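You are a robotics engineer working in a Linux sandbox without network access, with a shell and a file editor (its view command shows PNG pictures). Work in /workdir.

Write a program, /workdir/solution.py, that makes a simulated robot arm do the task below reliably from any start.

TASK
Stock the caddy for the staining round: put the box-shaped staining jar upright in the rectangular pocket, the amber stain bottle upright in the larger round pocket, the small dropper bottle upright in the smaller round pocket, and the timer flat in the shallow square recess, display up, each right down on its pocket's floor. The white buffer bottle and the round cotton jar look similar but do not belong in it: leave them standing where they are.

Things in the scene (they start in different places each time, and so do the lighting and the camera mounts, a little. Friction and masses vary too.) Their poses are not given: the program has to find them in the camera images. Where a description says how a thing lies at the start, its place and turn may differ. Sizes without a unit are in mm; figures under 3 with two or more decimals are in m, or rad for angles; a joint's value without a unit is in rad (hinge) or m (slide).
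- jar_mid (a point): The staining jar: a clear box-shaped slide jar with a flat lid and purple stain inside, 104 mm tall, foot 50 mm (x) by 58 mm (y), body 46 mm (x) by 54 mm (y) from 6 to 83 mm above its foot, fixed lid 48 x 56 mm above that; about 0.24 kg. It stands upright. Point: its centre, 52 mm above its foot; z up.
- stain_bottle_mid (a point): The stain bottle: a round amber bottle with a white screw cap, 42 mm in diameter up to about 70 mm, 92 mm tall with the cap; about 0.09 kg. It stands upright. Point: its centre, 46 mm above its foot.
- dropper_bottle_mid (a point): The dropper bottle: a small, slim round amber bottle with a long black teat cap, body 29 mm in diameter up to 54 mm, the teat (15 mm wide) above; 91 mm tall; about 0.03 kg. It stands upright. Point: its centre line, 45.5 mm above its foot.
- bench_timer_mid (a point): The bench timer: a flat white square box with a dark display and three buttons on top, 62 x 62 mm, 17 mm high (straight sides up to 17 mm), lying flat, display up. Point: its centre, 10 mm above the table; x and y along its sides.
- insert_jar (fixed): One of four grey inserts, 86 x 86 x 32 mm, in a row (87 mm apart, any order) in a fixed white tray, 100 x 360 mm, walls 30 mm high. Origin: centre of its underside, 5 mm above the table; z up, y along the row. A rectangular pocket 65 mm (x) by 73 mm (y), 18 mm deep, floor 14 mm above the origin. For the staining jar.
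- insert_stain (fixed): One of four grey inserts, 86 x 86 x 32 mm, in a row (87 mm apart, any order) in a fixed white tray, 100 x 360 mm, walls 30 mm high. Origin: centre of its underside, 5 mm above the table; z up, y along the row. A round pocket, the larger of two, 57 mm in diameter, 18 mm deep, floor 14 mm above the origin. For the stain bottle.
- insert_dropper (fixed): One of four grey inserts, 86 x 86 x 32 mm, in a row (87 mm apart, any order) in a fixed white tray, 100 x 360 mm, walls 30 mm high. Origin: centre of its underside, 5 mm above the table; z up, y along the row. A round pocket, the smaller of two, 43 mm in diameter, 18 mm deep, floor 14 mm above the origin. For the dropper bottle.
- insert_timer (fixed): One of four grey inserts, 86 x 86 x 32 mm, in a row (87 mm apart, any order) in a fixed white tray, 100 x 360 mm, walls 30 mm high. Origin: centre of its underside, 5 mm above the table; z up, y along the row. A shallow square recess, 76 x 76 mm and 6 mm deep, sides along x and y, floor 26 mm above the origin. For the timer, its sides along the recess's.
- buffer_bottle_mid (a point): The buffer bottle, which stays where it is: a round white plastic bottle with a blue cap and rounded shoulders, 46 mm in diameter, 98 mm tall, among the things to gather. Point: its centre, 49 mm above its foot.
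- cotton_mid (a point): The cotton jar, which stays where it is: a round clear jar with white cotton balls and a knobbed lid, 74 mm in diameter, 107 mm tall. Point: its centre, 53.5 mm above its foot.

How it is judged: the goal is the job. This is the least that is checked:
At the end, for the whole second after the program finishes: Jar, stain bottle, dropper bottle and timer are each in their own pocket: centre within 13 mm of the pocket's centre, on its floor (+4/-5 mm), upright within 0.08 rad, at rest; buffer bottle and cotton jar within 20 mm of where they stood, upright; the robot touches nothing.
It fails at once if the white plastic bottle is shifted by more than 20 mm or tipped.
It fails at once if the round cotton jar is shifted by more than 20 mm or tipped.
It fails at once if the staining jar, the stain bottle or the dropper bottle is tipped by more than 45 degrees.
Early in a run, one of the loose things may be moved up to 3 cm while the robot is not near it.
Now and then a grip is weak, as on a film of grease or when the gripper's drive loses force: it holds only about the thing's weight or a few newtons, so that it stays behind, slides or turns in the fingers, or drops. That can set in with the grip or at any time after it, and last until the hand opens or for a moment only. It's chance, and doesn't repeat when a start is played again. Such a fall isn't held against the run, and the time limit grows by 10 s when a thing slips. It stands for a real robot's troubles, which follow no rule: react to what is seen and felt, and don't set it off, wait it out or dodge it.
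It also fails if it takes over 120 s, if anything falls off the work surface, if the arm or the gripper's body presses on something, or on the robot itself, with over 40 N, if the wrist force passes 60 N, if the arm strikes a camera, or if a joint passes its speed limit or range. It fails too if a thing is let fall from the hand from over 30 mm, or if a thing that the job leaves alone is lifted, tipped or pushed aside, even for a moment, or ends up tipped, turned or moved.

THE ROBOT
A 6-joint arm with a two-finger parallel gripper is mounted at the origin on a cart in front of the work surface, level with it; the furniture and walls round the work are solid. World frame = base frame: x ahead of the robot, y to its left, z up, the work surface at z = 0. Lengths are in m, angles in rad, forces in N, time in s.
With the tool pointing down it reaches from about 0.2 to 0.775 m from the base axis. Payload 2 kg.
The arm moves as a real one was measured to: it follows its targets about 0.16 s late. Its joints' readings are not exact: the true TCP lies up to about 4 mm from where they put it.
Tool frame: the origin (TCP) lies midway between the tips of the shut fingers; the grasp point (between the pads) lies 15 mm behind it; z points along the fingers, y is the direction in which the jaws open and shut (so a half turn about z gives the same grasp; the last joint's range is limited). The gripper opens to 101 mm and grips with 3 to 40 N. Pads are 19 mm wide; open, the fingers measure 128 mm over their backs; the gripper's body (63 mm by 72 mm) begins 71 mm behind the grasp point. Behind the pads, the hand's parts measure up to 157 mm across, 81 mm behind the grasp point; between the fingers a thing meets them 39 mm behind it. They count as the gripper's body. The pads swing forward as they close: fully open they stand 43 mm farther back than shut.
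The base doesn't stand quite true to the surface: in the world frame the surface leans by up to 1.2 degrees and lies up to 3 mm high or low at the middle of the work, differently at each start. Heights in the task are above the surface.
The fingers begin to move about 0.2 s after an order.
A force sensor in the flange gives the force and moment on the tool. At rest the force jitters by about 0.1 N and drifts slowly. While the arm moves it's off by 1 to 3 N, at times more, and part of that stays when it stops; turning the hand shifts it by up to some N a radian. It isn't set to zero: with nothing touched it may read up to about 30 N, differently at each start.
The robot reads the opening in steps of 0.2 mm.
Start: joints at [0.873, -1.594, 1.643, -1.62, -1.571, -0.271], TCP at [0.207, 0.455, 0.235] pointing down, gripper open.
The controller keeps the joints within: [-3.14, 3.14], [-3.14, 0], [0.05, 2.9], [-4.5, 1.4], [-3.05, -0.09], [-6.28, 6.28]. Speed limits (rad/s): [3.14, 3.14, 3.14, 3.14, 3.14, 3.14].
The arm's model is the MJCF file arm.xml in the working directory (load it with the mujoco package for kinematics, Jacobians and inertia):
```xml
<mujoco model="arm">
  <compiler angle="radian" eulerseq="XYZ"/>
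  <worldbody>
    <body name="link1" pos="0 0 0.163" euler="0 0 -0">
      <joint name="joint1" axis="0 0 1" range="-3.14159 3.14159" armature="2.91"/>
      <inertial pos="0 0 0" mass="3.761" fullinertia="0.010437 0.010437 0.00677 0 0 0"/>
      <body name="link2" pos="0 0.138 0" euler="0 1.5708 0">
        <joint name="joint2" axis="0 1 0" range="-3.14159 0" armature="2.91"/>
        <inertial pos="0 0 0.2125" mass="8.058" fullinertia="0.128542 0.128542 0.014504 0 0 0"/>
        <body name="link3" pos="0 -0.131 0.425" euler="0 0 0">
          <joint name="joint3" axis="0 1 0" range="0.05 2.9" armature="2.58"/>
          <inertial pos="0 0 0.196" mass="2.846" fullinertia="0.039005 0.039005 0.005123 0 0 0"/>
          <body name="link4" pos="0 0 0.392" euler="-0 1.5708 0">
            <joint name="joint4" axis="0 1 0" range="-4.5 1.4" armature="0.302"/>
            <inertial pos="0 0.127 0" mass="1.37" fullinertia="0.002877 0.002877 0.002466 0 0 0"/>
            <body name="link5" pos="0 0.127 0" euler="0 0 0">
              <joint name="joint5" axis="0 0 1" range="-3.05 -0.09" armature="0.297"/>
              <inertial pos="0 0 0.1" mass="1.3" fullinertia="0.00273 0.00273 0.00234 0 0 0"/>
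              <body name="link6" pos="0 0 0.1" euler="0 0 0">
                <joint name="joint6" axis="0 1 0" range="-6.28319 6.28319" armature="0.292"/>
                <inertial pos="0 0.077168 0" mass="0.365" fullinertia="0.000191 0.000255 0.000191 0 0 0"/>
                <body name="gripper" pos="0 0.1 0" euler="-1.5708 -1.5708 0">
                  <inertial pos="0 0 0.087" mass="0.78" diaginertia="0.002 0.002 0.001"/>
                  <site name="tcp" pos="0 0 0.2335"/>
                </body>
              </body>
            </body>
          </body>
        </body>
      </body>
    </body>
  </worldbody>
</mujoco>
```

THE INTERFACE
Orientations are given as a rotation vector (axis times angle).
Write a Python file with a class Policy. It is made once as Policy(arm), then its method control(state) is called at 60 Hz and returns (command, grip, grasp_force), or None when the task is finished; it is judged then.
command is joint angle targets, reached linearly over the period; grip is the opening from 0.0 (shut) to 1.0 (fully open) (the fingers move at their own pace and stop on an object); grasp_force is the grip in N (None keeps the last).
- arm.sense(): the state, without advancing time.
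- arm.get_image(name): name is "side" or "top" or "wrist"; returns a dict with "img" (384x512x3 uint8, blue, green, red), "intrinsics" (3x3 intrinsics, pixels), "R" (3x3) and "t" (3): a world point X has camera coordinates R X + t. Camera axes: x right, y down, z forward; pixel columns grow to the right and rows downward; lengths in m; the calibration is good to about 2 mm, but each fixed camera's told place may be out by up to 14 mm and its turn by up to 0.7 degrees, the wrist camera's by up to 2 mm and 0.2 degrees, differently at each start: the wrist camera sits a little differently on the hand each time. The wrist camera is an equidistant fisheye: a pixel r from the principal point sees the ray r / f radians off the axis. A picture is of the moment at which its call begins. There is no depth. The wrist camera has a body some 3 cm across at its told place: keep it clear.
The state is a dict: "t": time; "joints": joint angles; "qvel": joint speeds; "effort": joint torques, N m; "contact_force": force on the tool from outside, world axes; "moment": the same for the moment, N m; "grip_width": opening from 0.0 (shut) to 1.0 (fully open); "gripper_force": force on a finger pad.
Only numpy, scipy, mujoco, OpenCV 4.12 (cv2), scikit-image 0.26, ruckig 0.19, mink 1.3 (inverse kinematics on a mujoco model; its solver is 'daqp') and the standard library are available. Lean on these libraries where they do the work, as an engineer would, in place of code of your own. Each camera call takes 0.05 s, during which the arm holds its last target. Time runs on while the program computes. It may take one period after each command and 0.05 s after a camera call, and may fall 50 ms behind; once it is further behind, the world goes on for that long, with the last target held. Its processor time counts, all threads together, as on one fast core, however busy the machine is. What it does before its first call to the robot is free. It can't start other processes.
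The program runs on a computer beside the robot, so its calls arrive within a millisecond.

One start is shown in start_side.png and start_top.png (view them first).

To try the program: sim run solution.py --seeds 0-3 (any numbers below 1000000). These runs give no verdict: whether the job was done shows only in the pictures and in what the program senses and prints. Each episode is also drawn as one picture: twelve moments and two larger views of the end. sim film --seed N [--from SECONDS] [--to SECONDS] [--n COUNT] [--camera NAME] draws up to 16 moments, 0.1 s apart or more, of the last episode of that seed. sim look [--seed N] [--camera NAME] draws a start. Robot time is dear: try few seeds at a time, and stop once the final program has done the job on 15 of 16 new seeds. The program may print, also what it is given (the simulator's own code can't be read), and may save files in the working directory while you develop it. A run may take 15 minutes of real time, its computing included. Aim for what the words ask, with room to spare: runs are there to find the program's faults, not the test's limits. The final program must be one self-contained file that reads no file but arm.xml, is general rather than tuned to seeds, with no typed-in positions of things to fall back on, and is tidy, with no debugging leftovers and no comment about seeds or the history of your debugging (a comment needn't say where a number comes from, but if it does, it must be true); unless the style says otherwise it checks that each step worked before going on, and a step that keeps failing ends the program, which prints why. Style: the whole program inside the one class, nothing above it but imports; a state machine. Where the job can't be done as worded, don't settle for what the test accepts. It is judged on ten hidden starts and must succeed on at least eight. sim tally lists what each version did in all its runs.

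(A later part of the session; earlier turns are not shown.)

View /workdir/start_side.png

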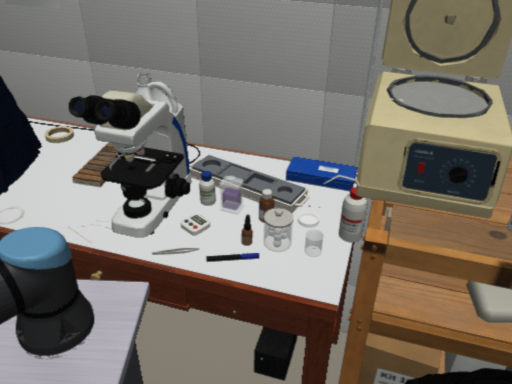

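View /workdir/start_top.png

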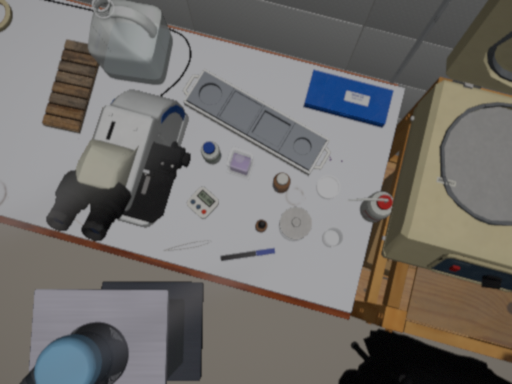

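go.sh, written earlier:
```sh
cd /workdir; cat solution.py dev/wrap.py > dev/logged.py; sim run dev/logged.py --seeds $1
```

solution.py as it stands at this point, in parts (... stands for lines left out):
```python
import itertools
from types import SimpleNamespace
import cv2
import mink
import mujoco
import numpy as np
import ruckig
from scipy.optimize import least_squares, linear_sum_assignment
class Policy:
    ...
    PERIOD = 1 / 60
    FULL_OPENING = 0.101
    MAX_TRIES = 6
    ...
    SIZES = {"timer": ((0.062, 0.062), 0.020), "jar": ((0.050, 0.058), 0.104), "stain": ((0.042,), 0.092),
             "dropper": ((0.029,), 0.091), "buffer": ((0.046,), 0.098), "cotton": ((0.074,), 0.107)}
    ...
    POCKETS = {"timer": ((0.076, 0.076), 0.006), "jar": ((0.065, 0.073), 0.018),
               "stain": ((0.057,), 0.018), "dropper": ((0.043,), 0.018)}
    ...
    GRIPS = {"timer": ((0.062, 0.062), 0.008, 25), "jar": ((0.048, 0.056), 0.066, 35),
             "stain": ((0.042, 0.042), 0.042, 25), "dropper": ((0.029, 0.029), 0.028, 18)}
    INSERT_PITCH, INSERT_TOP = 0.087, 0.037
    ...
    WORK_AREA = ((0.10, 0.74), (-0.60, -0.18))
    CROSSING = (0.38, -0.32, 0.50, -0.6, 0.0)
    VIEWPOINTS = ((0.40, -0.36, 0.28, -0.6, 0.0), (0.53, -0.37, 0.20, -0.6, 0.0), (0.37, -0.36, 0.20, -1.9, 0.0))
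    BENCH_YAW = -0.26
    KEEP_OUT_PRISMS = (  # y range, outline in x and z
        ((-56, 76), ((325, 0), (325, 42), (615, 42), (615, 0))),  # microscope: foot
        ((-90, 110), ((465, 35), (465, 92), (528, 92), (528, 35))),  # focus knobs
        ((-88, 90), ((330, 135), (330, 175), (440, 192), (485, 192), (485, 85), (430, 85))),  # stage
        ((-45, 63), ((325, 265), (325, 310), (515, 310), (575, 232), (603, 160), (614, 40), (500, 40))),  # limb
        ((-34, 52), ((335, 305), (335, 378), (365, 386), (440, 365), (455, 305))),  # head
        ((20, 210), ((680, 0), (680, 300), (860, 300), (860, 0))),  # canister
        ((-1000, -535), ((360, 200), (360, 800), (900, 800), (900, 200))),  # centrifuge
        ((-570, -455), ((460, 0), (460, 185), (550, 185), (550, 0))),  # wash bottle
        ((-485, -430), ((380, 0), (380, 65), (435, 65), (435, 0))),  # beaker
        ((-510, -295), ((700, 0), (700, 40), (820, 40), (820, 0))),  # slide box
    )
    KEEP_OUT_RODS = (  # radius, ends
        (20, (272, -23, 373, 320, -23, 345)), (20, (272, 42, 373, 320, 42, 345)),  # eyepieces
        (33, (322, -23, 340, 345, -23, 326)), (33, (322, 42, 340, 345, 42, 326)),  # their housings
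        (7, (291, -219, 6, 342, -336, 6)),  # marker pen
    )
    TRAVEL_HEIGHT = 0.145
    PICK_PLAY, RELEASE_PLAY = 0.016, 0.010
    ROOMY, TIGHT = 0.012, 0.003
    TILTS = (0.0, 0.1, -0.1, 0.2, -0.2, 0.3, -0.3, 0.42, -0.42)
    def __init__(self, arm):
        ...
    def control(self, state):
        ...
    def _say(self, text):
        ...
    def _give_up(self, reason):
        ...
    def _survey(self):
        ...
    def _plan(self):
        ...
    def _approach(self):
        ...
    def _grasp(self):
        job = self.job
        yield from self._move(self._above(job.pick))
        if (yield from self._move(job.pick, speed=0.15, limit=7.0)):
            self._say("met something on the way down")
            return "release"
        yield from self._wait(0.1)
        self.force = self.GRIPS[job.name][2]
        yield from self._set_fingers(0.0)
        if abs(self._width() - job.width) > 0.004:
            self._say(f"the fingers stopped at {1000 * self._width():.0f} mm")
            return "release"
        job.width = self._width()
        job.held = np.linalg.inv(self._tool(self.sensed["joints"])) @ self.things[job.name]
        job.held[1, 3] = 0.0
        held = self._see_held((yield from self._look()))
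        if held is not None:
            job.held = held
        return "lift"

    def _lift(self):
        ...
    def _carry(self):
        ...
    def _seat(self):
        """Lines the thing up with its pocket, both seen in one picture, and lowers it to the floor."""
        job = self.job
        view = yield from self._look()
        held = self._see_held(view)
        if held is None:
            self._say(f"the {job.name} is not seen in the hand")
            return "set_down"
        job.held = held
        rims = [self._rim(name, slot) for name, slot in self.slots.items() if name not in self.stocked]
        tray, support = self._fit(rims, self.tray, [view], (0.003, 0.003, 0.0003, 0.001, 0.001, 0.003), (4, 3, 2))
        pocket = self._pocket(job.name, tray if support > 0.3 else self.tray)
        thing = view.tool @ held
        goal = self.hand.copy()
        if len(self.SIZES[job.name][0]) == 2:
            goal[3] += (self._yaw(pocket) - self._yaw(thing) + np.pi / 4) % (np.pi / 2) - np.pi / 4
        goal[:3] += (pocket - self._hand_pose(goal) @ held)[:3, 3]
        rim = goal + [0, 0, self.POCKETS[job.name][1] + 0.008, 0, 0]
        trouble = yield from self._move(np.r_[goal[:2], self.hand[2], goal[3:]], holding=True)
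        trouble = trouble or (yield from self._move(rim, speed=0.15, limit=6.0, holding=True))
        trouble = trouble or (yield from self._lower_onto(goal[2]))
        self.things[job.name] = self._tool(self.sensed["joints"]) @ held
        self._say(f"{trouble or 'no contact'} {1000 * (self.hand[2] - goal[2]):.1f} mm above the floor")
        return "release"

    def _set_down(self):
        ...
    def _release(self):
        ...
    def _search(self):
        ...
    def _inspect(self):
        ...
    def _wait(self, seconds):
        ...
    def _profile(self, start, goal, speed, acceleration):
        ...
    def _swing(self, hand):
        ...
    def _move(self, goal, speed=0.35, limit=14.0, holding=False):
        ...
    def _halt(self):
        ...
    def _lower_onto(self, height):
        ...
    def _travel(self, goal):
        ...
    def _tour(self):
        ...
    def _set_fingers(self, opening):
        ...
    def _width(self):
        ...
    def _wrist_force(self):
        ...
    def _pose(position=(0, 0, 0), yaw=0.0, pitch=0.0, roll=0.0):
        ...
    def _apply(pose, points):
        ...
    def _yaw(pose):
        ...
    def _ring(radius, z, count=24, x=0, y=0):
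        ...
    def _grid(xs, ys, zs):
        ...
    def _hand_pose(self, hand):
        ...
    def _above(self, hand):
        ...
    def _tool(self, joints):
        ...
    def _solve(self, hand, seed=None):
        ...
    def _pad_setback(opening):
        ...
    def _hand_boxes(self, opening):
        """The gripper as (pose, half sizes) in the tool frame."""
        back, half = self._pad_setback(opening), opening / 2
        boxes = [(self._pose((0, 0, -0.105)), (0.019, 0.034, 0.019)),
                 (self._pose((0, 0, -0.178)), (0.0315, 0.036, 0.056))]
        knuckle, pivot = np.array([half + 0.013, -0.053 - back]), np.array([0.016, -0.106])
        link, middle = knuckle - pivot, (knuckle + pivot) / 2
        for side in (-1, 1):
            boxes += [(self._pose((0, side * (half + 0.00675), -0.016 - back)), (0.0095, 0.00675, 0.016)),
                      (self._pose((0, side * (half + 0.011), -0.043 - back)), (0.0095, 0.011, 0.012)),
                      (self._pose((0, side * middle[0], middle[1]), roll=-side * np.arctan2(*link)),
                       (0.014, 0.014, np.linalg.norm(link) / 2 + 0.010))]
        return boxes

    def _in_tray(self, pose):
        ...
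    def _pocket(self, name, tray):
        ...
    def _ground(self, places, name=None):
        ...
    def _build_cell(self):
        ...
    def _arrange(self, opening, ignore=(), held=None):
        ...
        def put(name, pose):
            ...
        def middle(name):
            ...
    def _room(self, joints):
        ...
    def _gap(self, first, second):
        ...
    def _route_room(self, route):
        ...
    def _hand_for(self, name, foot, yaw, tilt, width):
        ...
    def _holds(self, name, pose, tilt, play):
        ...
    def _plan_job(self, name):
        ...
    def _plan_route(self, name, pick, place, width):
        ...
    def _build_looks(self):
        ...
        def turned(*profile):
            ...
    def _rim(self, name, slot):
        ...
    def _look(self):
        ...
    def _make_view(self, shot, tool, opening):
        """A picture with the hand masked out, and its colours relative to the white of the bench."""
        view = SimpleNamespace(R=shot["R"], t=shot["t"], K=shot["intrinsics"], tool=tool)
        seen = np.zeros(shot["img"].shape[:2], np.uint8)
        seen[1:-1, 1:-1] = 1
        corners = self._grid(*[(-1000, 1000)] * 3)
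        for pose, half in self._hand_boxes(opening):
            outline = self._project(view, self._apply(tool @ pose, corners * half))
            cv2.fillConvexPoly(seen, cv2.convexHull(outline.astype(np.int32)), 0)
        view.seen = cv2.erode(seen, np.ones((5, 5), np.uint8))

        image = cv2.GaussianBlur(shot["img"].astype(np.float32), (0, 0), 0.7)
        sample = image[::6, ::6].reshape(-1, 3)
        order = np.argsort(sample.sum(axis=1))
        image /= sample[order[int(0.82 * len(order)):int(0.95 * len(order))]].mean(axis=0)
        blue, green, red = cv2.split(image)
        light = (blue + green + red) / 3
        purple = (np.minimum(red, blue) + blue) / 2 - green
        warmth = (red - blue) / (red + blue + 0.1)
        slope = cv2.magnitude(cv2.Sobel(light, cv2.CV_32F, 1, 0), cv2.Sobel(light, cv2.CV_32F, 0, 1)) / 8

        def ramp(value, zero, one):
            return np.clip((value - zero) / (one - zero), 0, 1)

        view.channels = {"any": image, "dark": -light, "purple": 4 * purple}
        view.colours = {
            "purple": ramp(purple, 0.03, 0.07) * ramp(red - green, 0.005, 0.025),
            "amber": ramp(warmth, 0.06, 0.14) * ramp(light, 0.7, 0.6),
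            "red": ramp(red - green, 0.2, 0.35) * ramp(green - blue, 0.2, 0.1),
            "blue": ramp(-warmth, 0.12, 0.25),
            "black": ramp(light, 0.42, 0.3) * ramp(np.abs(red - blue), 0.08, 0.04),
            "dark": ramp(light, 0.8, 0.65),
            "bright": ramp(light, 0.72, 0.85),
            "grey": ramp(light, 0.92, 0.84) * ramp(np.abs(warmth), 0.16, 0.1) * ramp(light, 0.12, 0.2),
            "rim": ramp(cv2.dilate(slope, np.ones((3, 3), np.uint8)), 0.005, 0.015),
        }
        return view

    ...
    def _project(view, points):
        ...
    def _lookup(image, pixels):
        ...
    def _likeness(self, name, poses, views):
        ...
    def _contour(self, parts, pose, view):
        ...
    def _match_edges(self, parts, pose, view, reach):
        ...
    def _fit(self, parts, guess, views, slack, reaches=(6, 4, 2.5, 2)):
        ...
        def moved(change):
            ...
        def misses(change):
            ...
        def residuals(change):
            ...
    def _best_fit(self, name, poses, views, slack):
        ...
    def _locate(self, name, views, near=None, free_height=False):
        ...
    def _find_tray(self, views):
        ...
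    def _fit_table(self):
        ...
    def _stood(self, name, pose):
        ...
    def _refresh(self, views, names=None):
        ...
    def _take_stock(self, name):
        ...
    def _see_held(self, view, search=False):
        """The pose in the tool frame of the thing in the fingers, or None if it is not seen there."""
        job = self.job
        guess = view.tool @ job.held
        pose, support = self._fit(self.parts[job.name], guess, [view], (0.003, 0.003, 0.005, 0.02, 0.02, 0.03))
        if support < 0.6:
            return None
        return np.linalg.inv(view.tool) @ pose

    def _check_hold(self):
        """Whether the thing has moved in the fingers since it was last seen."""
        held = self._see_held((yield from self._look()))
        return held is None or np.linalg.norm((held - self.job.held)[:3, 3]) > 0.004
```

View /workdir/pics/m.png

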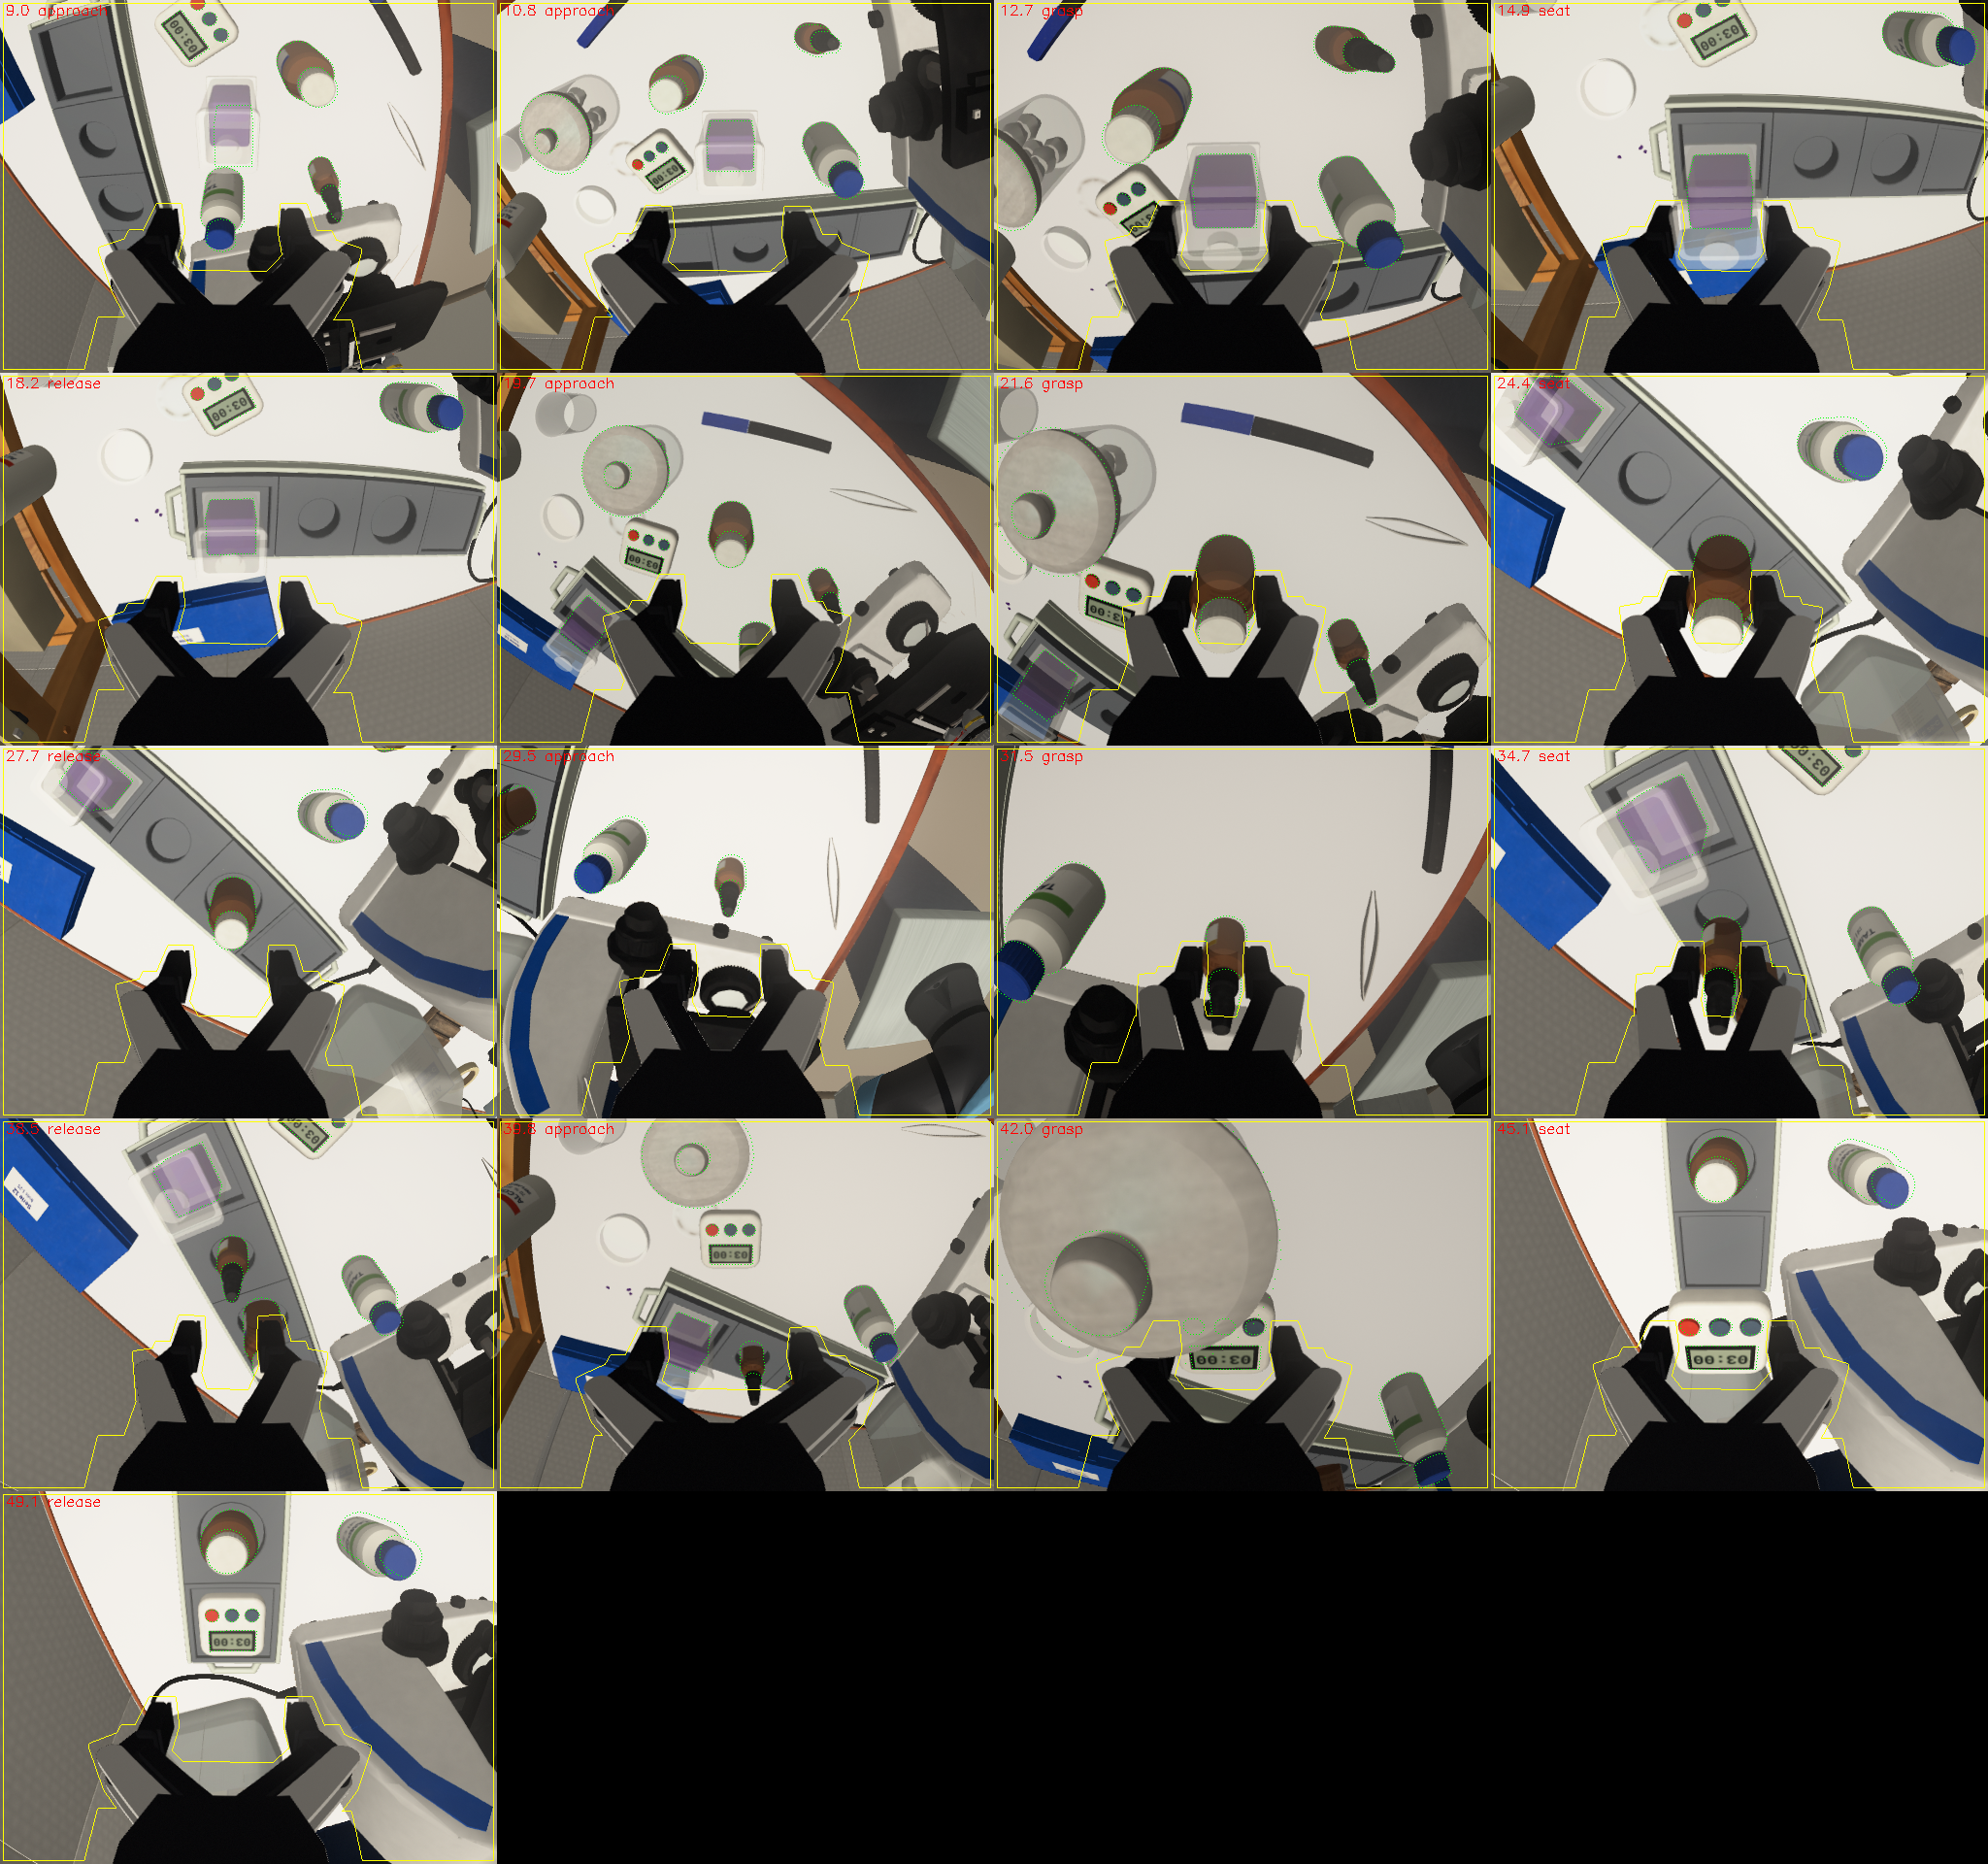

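```bash
cd /workdir; python - <<'E'
s=open('solution.py').read()
s=s.replace('''        boxes = [(self._pose((0, 0, -0.105)), (0.019, 0.034, 0.019)),
                 (self._pose((0, 0, -0.178)), (0.0315, 0.036, 0.056))]
''','''        boxes = [(self._pose((0, 0, -0.16)), (0.0315, 0.036, 0.074))]
''').replace('"""The gripper as (pose, half sizes) in the tool frame."""','"""The gripper as (pose, half sizes) in the tool frame, its body first."""')
s=s.replace('''        for pose, half in self._hand_boxes(opening):
            outline''','''        palm = self._pose((0, 0, -0.128)), (0.019, 0.036, 0.030)
        for pose, half in [palm] + self._hand_boxes(opening)[1:]:
            outline''')
s=s.replace('''        held = self._see_held((yield from self._look()))
        if held is not None:
            job.held = held
        return "lift"''','''        self._see_held((yield from self._look()))
        return "lift"''')
s=s.replace('''        job.held = held
        rims''','''        if np.linalg.norm((held - job.held)[:3, 3]) < 0.004:
            held[[0, 2], 3] = job.held[[0, 2], 3]
        job.held = held
        rims''')
s=s.replace("(0.003, 0.003, 0.005, 0.02, 0.02, 0.03))","(0.001, 0.001, 0.005, 0.02, 0.02, 0.03))")
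open('solution.py','w').write(s)
E
bash dev/go.sh 2-9 | grep -v "inspect: .* in its"
```

```text
seed 2: ran (53.05 s, 1.4 s of it while the program computed)
  peaks (forces smoothed over 0.04 s; joint_speed as a share of its limit): {'wrist_N': 8.48, 'joint_speed': 0.62}
  printed:
    tag ec18
       7.8 s  plan: stain, 12 mm of room
            held grasp [-0.1  0.4  0.3] [ 0.003 -0.003 -0.001]
            held lift [-0.3  0.4 -0.2] [ 0.009 -0.006 -0.   ]
            held seat [-0.1  0.4 -0.5] [ 0.003 -0.006 -0.   ]
      16.5 s  seat: contact 1.2 mm above the floor
      17.9 s  release: stain is in its pocket, 2.3 mm off centre
      17.9 s  plan: dropper, 12 mm of room
            held grasp [-0.   0.4  0.8] [-0.01  -0.002 -0.   ]
            held lift [-0.   0.3  0.8] [-0.009 -0.003 -0.   ]
            held seat [-0.   0.4  0.7] [-0.009 -0.002 -0.   ]
      27.0 s  seat: contact 2.7 mm above the floor
      28.4 s  release: dropper is in its pocket, 3.2 mm off centre
      28.5 s  plan: timer, 12 mm of room
            held grasp [-0.  -0.4 -0.1] [-0.005 -0.003  0.005]
            held lift [ 0.  -0.5 -0. ] [-0.004 -0.005  0.001]
            held seat [ 0.  -0.5  0.1] [-0.004 -0.004  0.001]
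      37.1 s  seat: contact 0.0 mm above the floor
      38.6 s  release: timer is in its pocket, 2.1 mm off centre
      38.6 s  plan: jar, 12 mm of room
            held grasp [-0.   0.1 -0.5] [ 0.002 -0.005 -0.001]
            held lift [ 0.   0.1 -0.2] [ 0.002 -0.005 -0.002]
            held seat [-0.   0.1  0. ] [ 0.003 -0.005 -0.002]
      47.7 s  seat: contact 0.2 mm above the floor
      49.0 s  release: jar is in its pocket, 2.1 mm off centre
      51.6 s  inspect: the caddy is stocked
seed 3: ran (53.38 s, 2.36 s of it while the program computed)
  peaks (forces smoothed over 0.04 s; joint_speed as a share of its limit): {'wrist_N': 7.52, 'joint_speed': 0.68}
  printed:
    tag 1364
       7.9 s  plan: jar, 12 mm of room
       8.9 s  approach: something has moved
       9.0 s  plan: jar, 12 mm of room
            held grasp [ 0.   0.1 -0.4] [ 0.001 -0.005  0.001]
            held lift [ 0.1  0.1 -0.6] [ 0.001 -0.005  0.001]
            held seat [ 0.   0.2 -0.5] [ 0.001 -0.005  0.002]
      17.4 s  seat: contact 0.5 mm above the floor
      18.7 s  release: jar is in its pocket, 0.4 mm off centre
      18.7 s  plan: stain, 12 mm of room
            held grasp [-0.3  0.  -0.9] [-0.002 -0.01  -0.   ]
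            held lift [-0.3 -0.   0.4] [-0.001 -0.005 -0.001]
            held seat [-0.2 -0.   0.4] [-0.001 -0.005 -0.001]
      27.4 s  seat: contact -1.5 mm above the floor
      28.8 s  release: stain is in its pocket, 3.0 mm off centre
      28.9 s  plan: dropper, 12 mm of room
            held grasp [ 0.  -0.1 -0. ] [0.001 0.001 0.   ]
            held lift [ 0.  -0.1  0.1] [0.001 0.    0.   ]
            held seat [ 0.1 -0.1  0.1] [0.001 0.001 0.   ]
      38.7 s  seat: contact 0.8 mm above the floor
      40.1 s  release: dropper is in its pocket, 1.3 mm off centre
      40.2 s  plan: timer, 6 mm of room
            held grasp [ 0.1 -0.  -0.1] [ 0.    -0.002 -0.001]
            held lift [ 0.1 -0.   0. ] [ 0.    -0.002 -0.001]
            held seat [ 0.1 -0.   0. ] [ 0.001 -0.002 -0.002]
      48.8 s  seat: contact 0.4 mm above the floor
      50.3 s  release: timer is in its pocket, 0.1 mm off centre
      52.0 s  inspect: the caddy is stocked
seed 4: ran (34.84 s, 4.16 s of it while the program computed)
  peaks (forces smoothed over 0.04 s; joint_speed as a share of its limit): {'wrist_N': 6.53, 'joint_speed': 0.61}
  printed:
    tag 7c87
       7.7 s  plan: dropper, 12 mm of room
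            held grasp [-0.   0.1  0.4] [-0.016 -0.005  0.003]
            held lift [-0.   0.2  0.7] [-0.016 -0.005  0.003]
            held seat [-0.  -0.1  0.5] [-0.013 -0.004  0.003]
      15.9 s  seat: contact -0.6 mm above the floor
      17.4 s  release: dropper is in its pocket, 0.4 mm off centre
      17.4 s  plan: stain, 12 mm of room
      18.9 s  approach: something has moved
      18.9 s  plan: stain, 12 mm of room
            held grasp [-0.1 -0.  -0.3] [ 0.006  0.002 -0.001]
            held lift [-0.1 -0.2 -0.2] [ 0.007  0.005 -0.001]
            held seat [-0.  -0.2 -0.1] [ 0.005  0.003 -0.001]
      25.7 s  seat: contact 0.1 mm above the floor
      27.1 s  release: stain is in its pocket, 1.1 mm off centre
      27.2 s  plan: timer, 10 mm of room
      29.5 s  approach: something has moved
      29.6 s  plan: timer, 10 mm of room
      30.1 s  approach: something has moved
      30.3 s  plan: timer, 10 mm of room
      30.9 s  approach: something has moved
      31.1 s  plan: timer, 10 mm of room
      31.6 s  approach: something has moved
      31.7 s  plan: timer, 10 mm of room
      32.4 s  approach: something has moved
      32.5 s  plan: timer, 10 mm of room
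      33.0 s  approach: something has moved
      33.2 s  plan: giving up, timer is not in its pocket after 6 tries
seed 5: ran (30.83 s, 1.48 s of it while the program computed)
  peaks (forces smoothed over 0.04 s; joint_speed as a share of its limit): {'wrist_N': 8.37, 'joint_speed': 0.67}
  printed:
    tag b21f
       7.9 s  plan: timer, 12 mm of room
       8.9 s  approach: something has moved
       9.0 s  plan: timer, 12 mm of room
            held grasp [ 0.4 -0.5 -2.8] [-0.003 -0.004 -0.001]
            held lift [ 0.4 -0.4 -2.8] [-0.003 -0.004 -0.001]
            held seat [ 0.3 -0.5 -2.7] [-0.003 -0.004 -0.001]
      15.9 s  seat: contact 1.4 mm above the floor
      17.4 s  release: timer is in its pocket, 0.5 mm off centre
      17.4 s  plan: jar, 12 mm of room
            held grasp [ 0.5  0.  -1.6] [ 0.002 -0.002 -0.001]
            held lift [ 0.5  0.1 -1.7] [ 0.002 -0.002  0.   ]
            held seat [ 0.6  0.  -1.4] [ 0.002 -0.002 -0.001]
      26.8 s  seat: contact -0.1 mm above the floor
      28.1 s  release: jar is in its pocket, 2.4 mm off centre
      28.2 s  plan: stain, 12 mm of room
      29.5 s  approach: giving up, the way to the stain is blocked
seed 6: ran (49.93 s, 1.36 s of it while the program computed)
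  peaks (forces smoothed over 0.04 s; joint_speed as a share of its limit): {'wrist_N': 8.03, 'joint_speed': 0.57}
  printed:
    tag 6c1b
       7.8 s  plan: timer, 12 mm of room
       9.3 s  approach: something has moved
       9.4 s  plan: timer, 12 mm of room
            held grasp [-0.1  1.3 -1.2] [ 0.008 -0.008 -0.   ]
            held lift [-0.1  1.3 -1.2] [ 0.008 -0.008 -0.   ]
            held seat [0.3 1.2 1.4] [0.008 0.002 0.001]
      17.2 s  seat: contact 1.9 mm above the floor
      18.7 s  release: timer is in its pocket, 1.7 mm off centre
      18.8 s  plan: stain, 12 mm of room
            held grasp [ 0.2  0.1 -0. ] [ 0.01   0.006 -0.   ]
            held lift [0.2 0.1 0.1] [0.005 0.008 0.   ]
            held seat [0.1 0.1 0.5] [ 0.005  0.005 -0.   ]
      26.6 s  seat: contact -0.0 mm above the floor
      28.0 s  release: stain is in its pocket, 1.4 mm off centre
      28.1 s  plan: dropper, 12 mm of room
            held grasp [ 0.   0.1 -0. ] [ 0.015  0.002 -0.   ]
            held lift [0.  0.1 0. ] [ 0.015  0.002 -0.   ]
            held seat [0.  0.2 0.2] [ 0.014  0.002 -0.   ]
      36.0 s  seat: contact -0.6 mm above the floor
      37.5 s  release: dropper is in its pocket, 1.2 mm off centre
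      37.5 s  plan: jar, 12 mm of room
            held grasp [ 0.3  0.6 -1. ] [ 0.008 -0.003  0.006]
            held lift [0.4 0.9 1.3] [ 0.018 -0.003  0.005]
            held seat [0.4 0.9 1.4] [ 0.018 -0.003  0.005]
      45.5 s  seat: contact 2.3 mm above the floor
      46.9 s  release: jar is in its pocket, 2.8 mm off centre
      48.6 s  inspect: the caddy is stocked
seed 7: ran (53.05 s, 1.6 s of it while the program computed)
  peaks (forces smoothed over 0.04 s; joint_speed as a share of its limit): {'wrist_N': 8.45, 'joint_speed': 0.58}
  printed:
    tag b869
       8.0 s  plan: timer, 12 mm of room
       9.6 s  approach: something has moved
       9.7 s  plan: timer, 12 mm of room
            held grasp [ 0.2 -0.4 -0.1] [-0.003 -0.008 -0.001]
            held lift [ 0.2 -0.4 -0.1] [-0.004 -0.008 -0.   ]
            held seat [ 0.2 -0.4 -0.1] [-0.004 -0.007 -0.   ]
      16.6 s  seat: contact 0.4 mm above the floor
      18.1 s  release: timer is in its pocket, 0.9 mm off centre
      18.2 s  plan: dropper, 12 mm of room
            held grasp [-0.1 -0.3  0.3] [ 0.008 -0.004  0.   ]
            held lift [-0.1 -0.3  0.3] [ 0.006 -0.004  0.   ]
            held seat [-0.1 -0.3  0.4] [ 0.008 -0.004  0.   ]
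      27.3 s  seat: contact 1.2 mm above the floor
      28.8 s  release: dropper is in its pocket, 1.1 mm off centre
      28.8 s  plan: stain, 12 mm of room
            held grasp [-0.4 -0.1  0. ] [-0.003 -0.007 -0.001]
            held lift [-0.4 -0.1  0.2] [-0.001 -0.007 -0.001]
            held seat [-0.2 -0.1 -0.3] [-0.004 -0.007 -0.   ]
      38.4 s  seat: contact 1.1 mm above the floor
      39.8 s  release: stain is in its pocket, 1.4 mm off centre
      39.9 s  plan: jar, 10 mm of room
            held grasp [-0.1 -0.4 -0.5] [-0.005 -0.003  0.   ]
            held lift [-0.  -0.4 -0.3] [-0.005 -0.003 -0.001]
            held seat [-0.  -0.5 -0.3] [-0.006 -0.003 -0.   ]
      48.6 s  seat: contact 0.0 mm above the floor
      50.0 s  release: jar is in its pocket, 1.7 mm off centre
      51.7 s  inspect: the caddy is stocked
seed 8: ran (54.83 s, 1.67 s of it while the program computed)
  peaks (forces smoothed over 0.04 s; joint_speed as a share of its limit): {'wrist_N': 7.87, 'joint_speed': 0.57}
  printed:
    tag 4c90
       8.0 s  plan: timer, 12 mm of room
            held grasp [0.2 0.3 0.3] [ 0.003 -0.008 -0.001]
            held lift [0.2 0.3 0.3] [ 0.003 -0.008 -0.001]
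            held seat [0.2 0.3 0.4] [ 0.003 -0.007 -0.001]
      18.2 s  seat: contact 0.7 mm above the floor
      19.7 s  release: timer is in its pocket, 0.2 mm off centre
      19.8 s  plan: jar, 12 mm of room
            held grasp [ 0.1 -0.1 -1. ] [-0.002 -0.003  0.   ]
            held lift [ 0.1 -0.2 -0.8] [-0.003 -0.003 -0.   ]
            held seat [ 0.2 -0.1 -0.8] [-0.003 -0.003  0.   ]
      29.5 s  seat: contact 0.4 mm above the floor
      30.9 s  release: jar is in its pocket, 0.7 mm off centre
      30.9 s  plan: dropper, 12 mm of room
            held grasp [-0.2 -0.3  0.8] [ 0.004 -0.006 -0.   ]
            held lift [-0.1 -0.3  1. ] [ 0.004 -0.005 -0.001]
            held seat [-0.1 -0.3  0.8] [ 0.004 -0.004 -0.   ]
      39.7 s  seat: contact 0.6 mm above the floor
      41.2 s  release: dropper is in its pocket, 0.9 mm off centre
      41.3 s  plan: stain, 12 mm of room
            held grasp [ 0.1 -0.2 -0.2] [0.001 0.003 0.001]
            held lift [ 0.1 -0.3 -0.4] [0.001 0.002 0.001]
            held seat [ 0.2 -0.3 -0.5] [0.001 0.002 0.001]
      50.0 s  seat: contact 1.1 mm above the floor
      51.4 s  release: stain is in its pocket, 0.5 mm off centre
      53.5 s  inspect: the caddy is stocked
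seed 9: ran (51.51 s, 1.81 s of it while the program computed)
  peaks (forces smoothed over 0.04 s; joint_speed as a share of its limit): {'wrist_N': 8.6, 'joint_speed': 0.58}
  printed:
    tag 376d
       8.0 s  plan: dropper, 12 mm of room
            held grasp [-0.2  0.4 -0.4] [-0.006 -0.004 -0.   ]
            held lift [-0.2  0.5 -0.5] [-0.006 -0.004 -0.   ]
            held seat [-0.1  0.3 -0.4] [-0.004 -0.003 -0.   ]
      15.6 s  seat: contact -1.0 mm above the floor
      17.1 s  release: dropper is in its pocket, 0.4 mm off centre
      17.1 s  plan: stain, 12 mm of room
            held grasp [ 0.1  0.5 -2. ] [0.003 0.009 0.   ]
            held lift [ 0.1  0.4 -1.3] [0.003 0.009 0.   ]
            held seat [ 0.1  0.4 -2.8] [0.005 0.007 0.   ]
      25.2 s  seat: contact -1.1 mm above the floor
      26.6 s  release: stain is in its pocket, 2.4 mm off centre
      26.7 s  plan: jar, 12 mm of room
            held grasp [ 0.4  0.5 -2.3] [ 0.008 -0.001  0.003]
            held lift [0.6 0.8 1.5] [ 0.012 -0.004  0.007]
            held seat [0.6 0.8 1.5] [ 0.012 -0.004  0.006]
      35.7 s  seat: contact 2.0 mm above the floor
      37.0 s  release: jar is in its pocket, 3.8 mm off centre
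      37.1 s  plan: timer, 3 mm of room
            held lift [-0.5  1.5 -2.3] [ 0.01  -0.001  0.   ]
            held seat [-0.5  1.4 -2.2] [ 0.009 -0.001  0.   ]
      46.9 s  seat: contact -1.1 mm above the floor
      48.4 s  release: timer is in its pocket, 1.8 mm off centre
      50.2 s  inspect: the caddy is stocked
seed 2 drawn, picture: /workdir/pics/film_31_2.png
seed 3 drawn, picture: /workdir/pics/film_31_3.png
seed 4 drawn, picture: /workdir/pics/film_31_4.png
seed 5 drawn, picture: /workdir/pics/film_31_5.png
seed 6 drawn, picture: /workdir/pics/film_31_6.png
seed 7 drawn, picture: /workdir/pics/film_31_7.png
seed 8 drawn, picture: /workdir/pics/film_31_8.png
seed 9 drawn, picture: /workdir/pics/film_31_9.png
8 run
```

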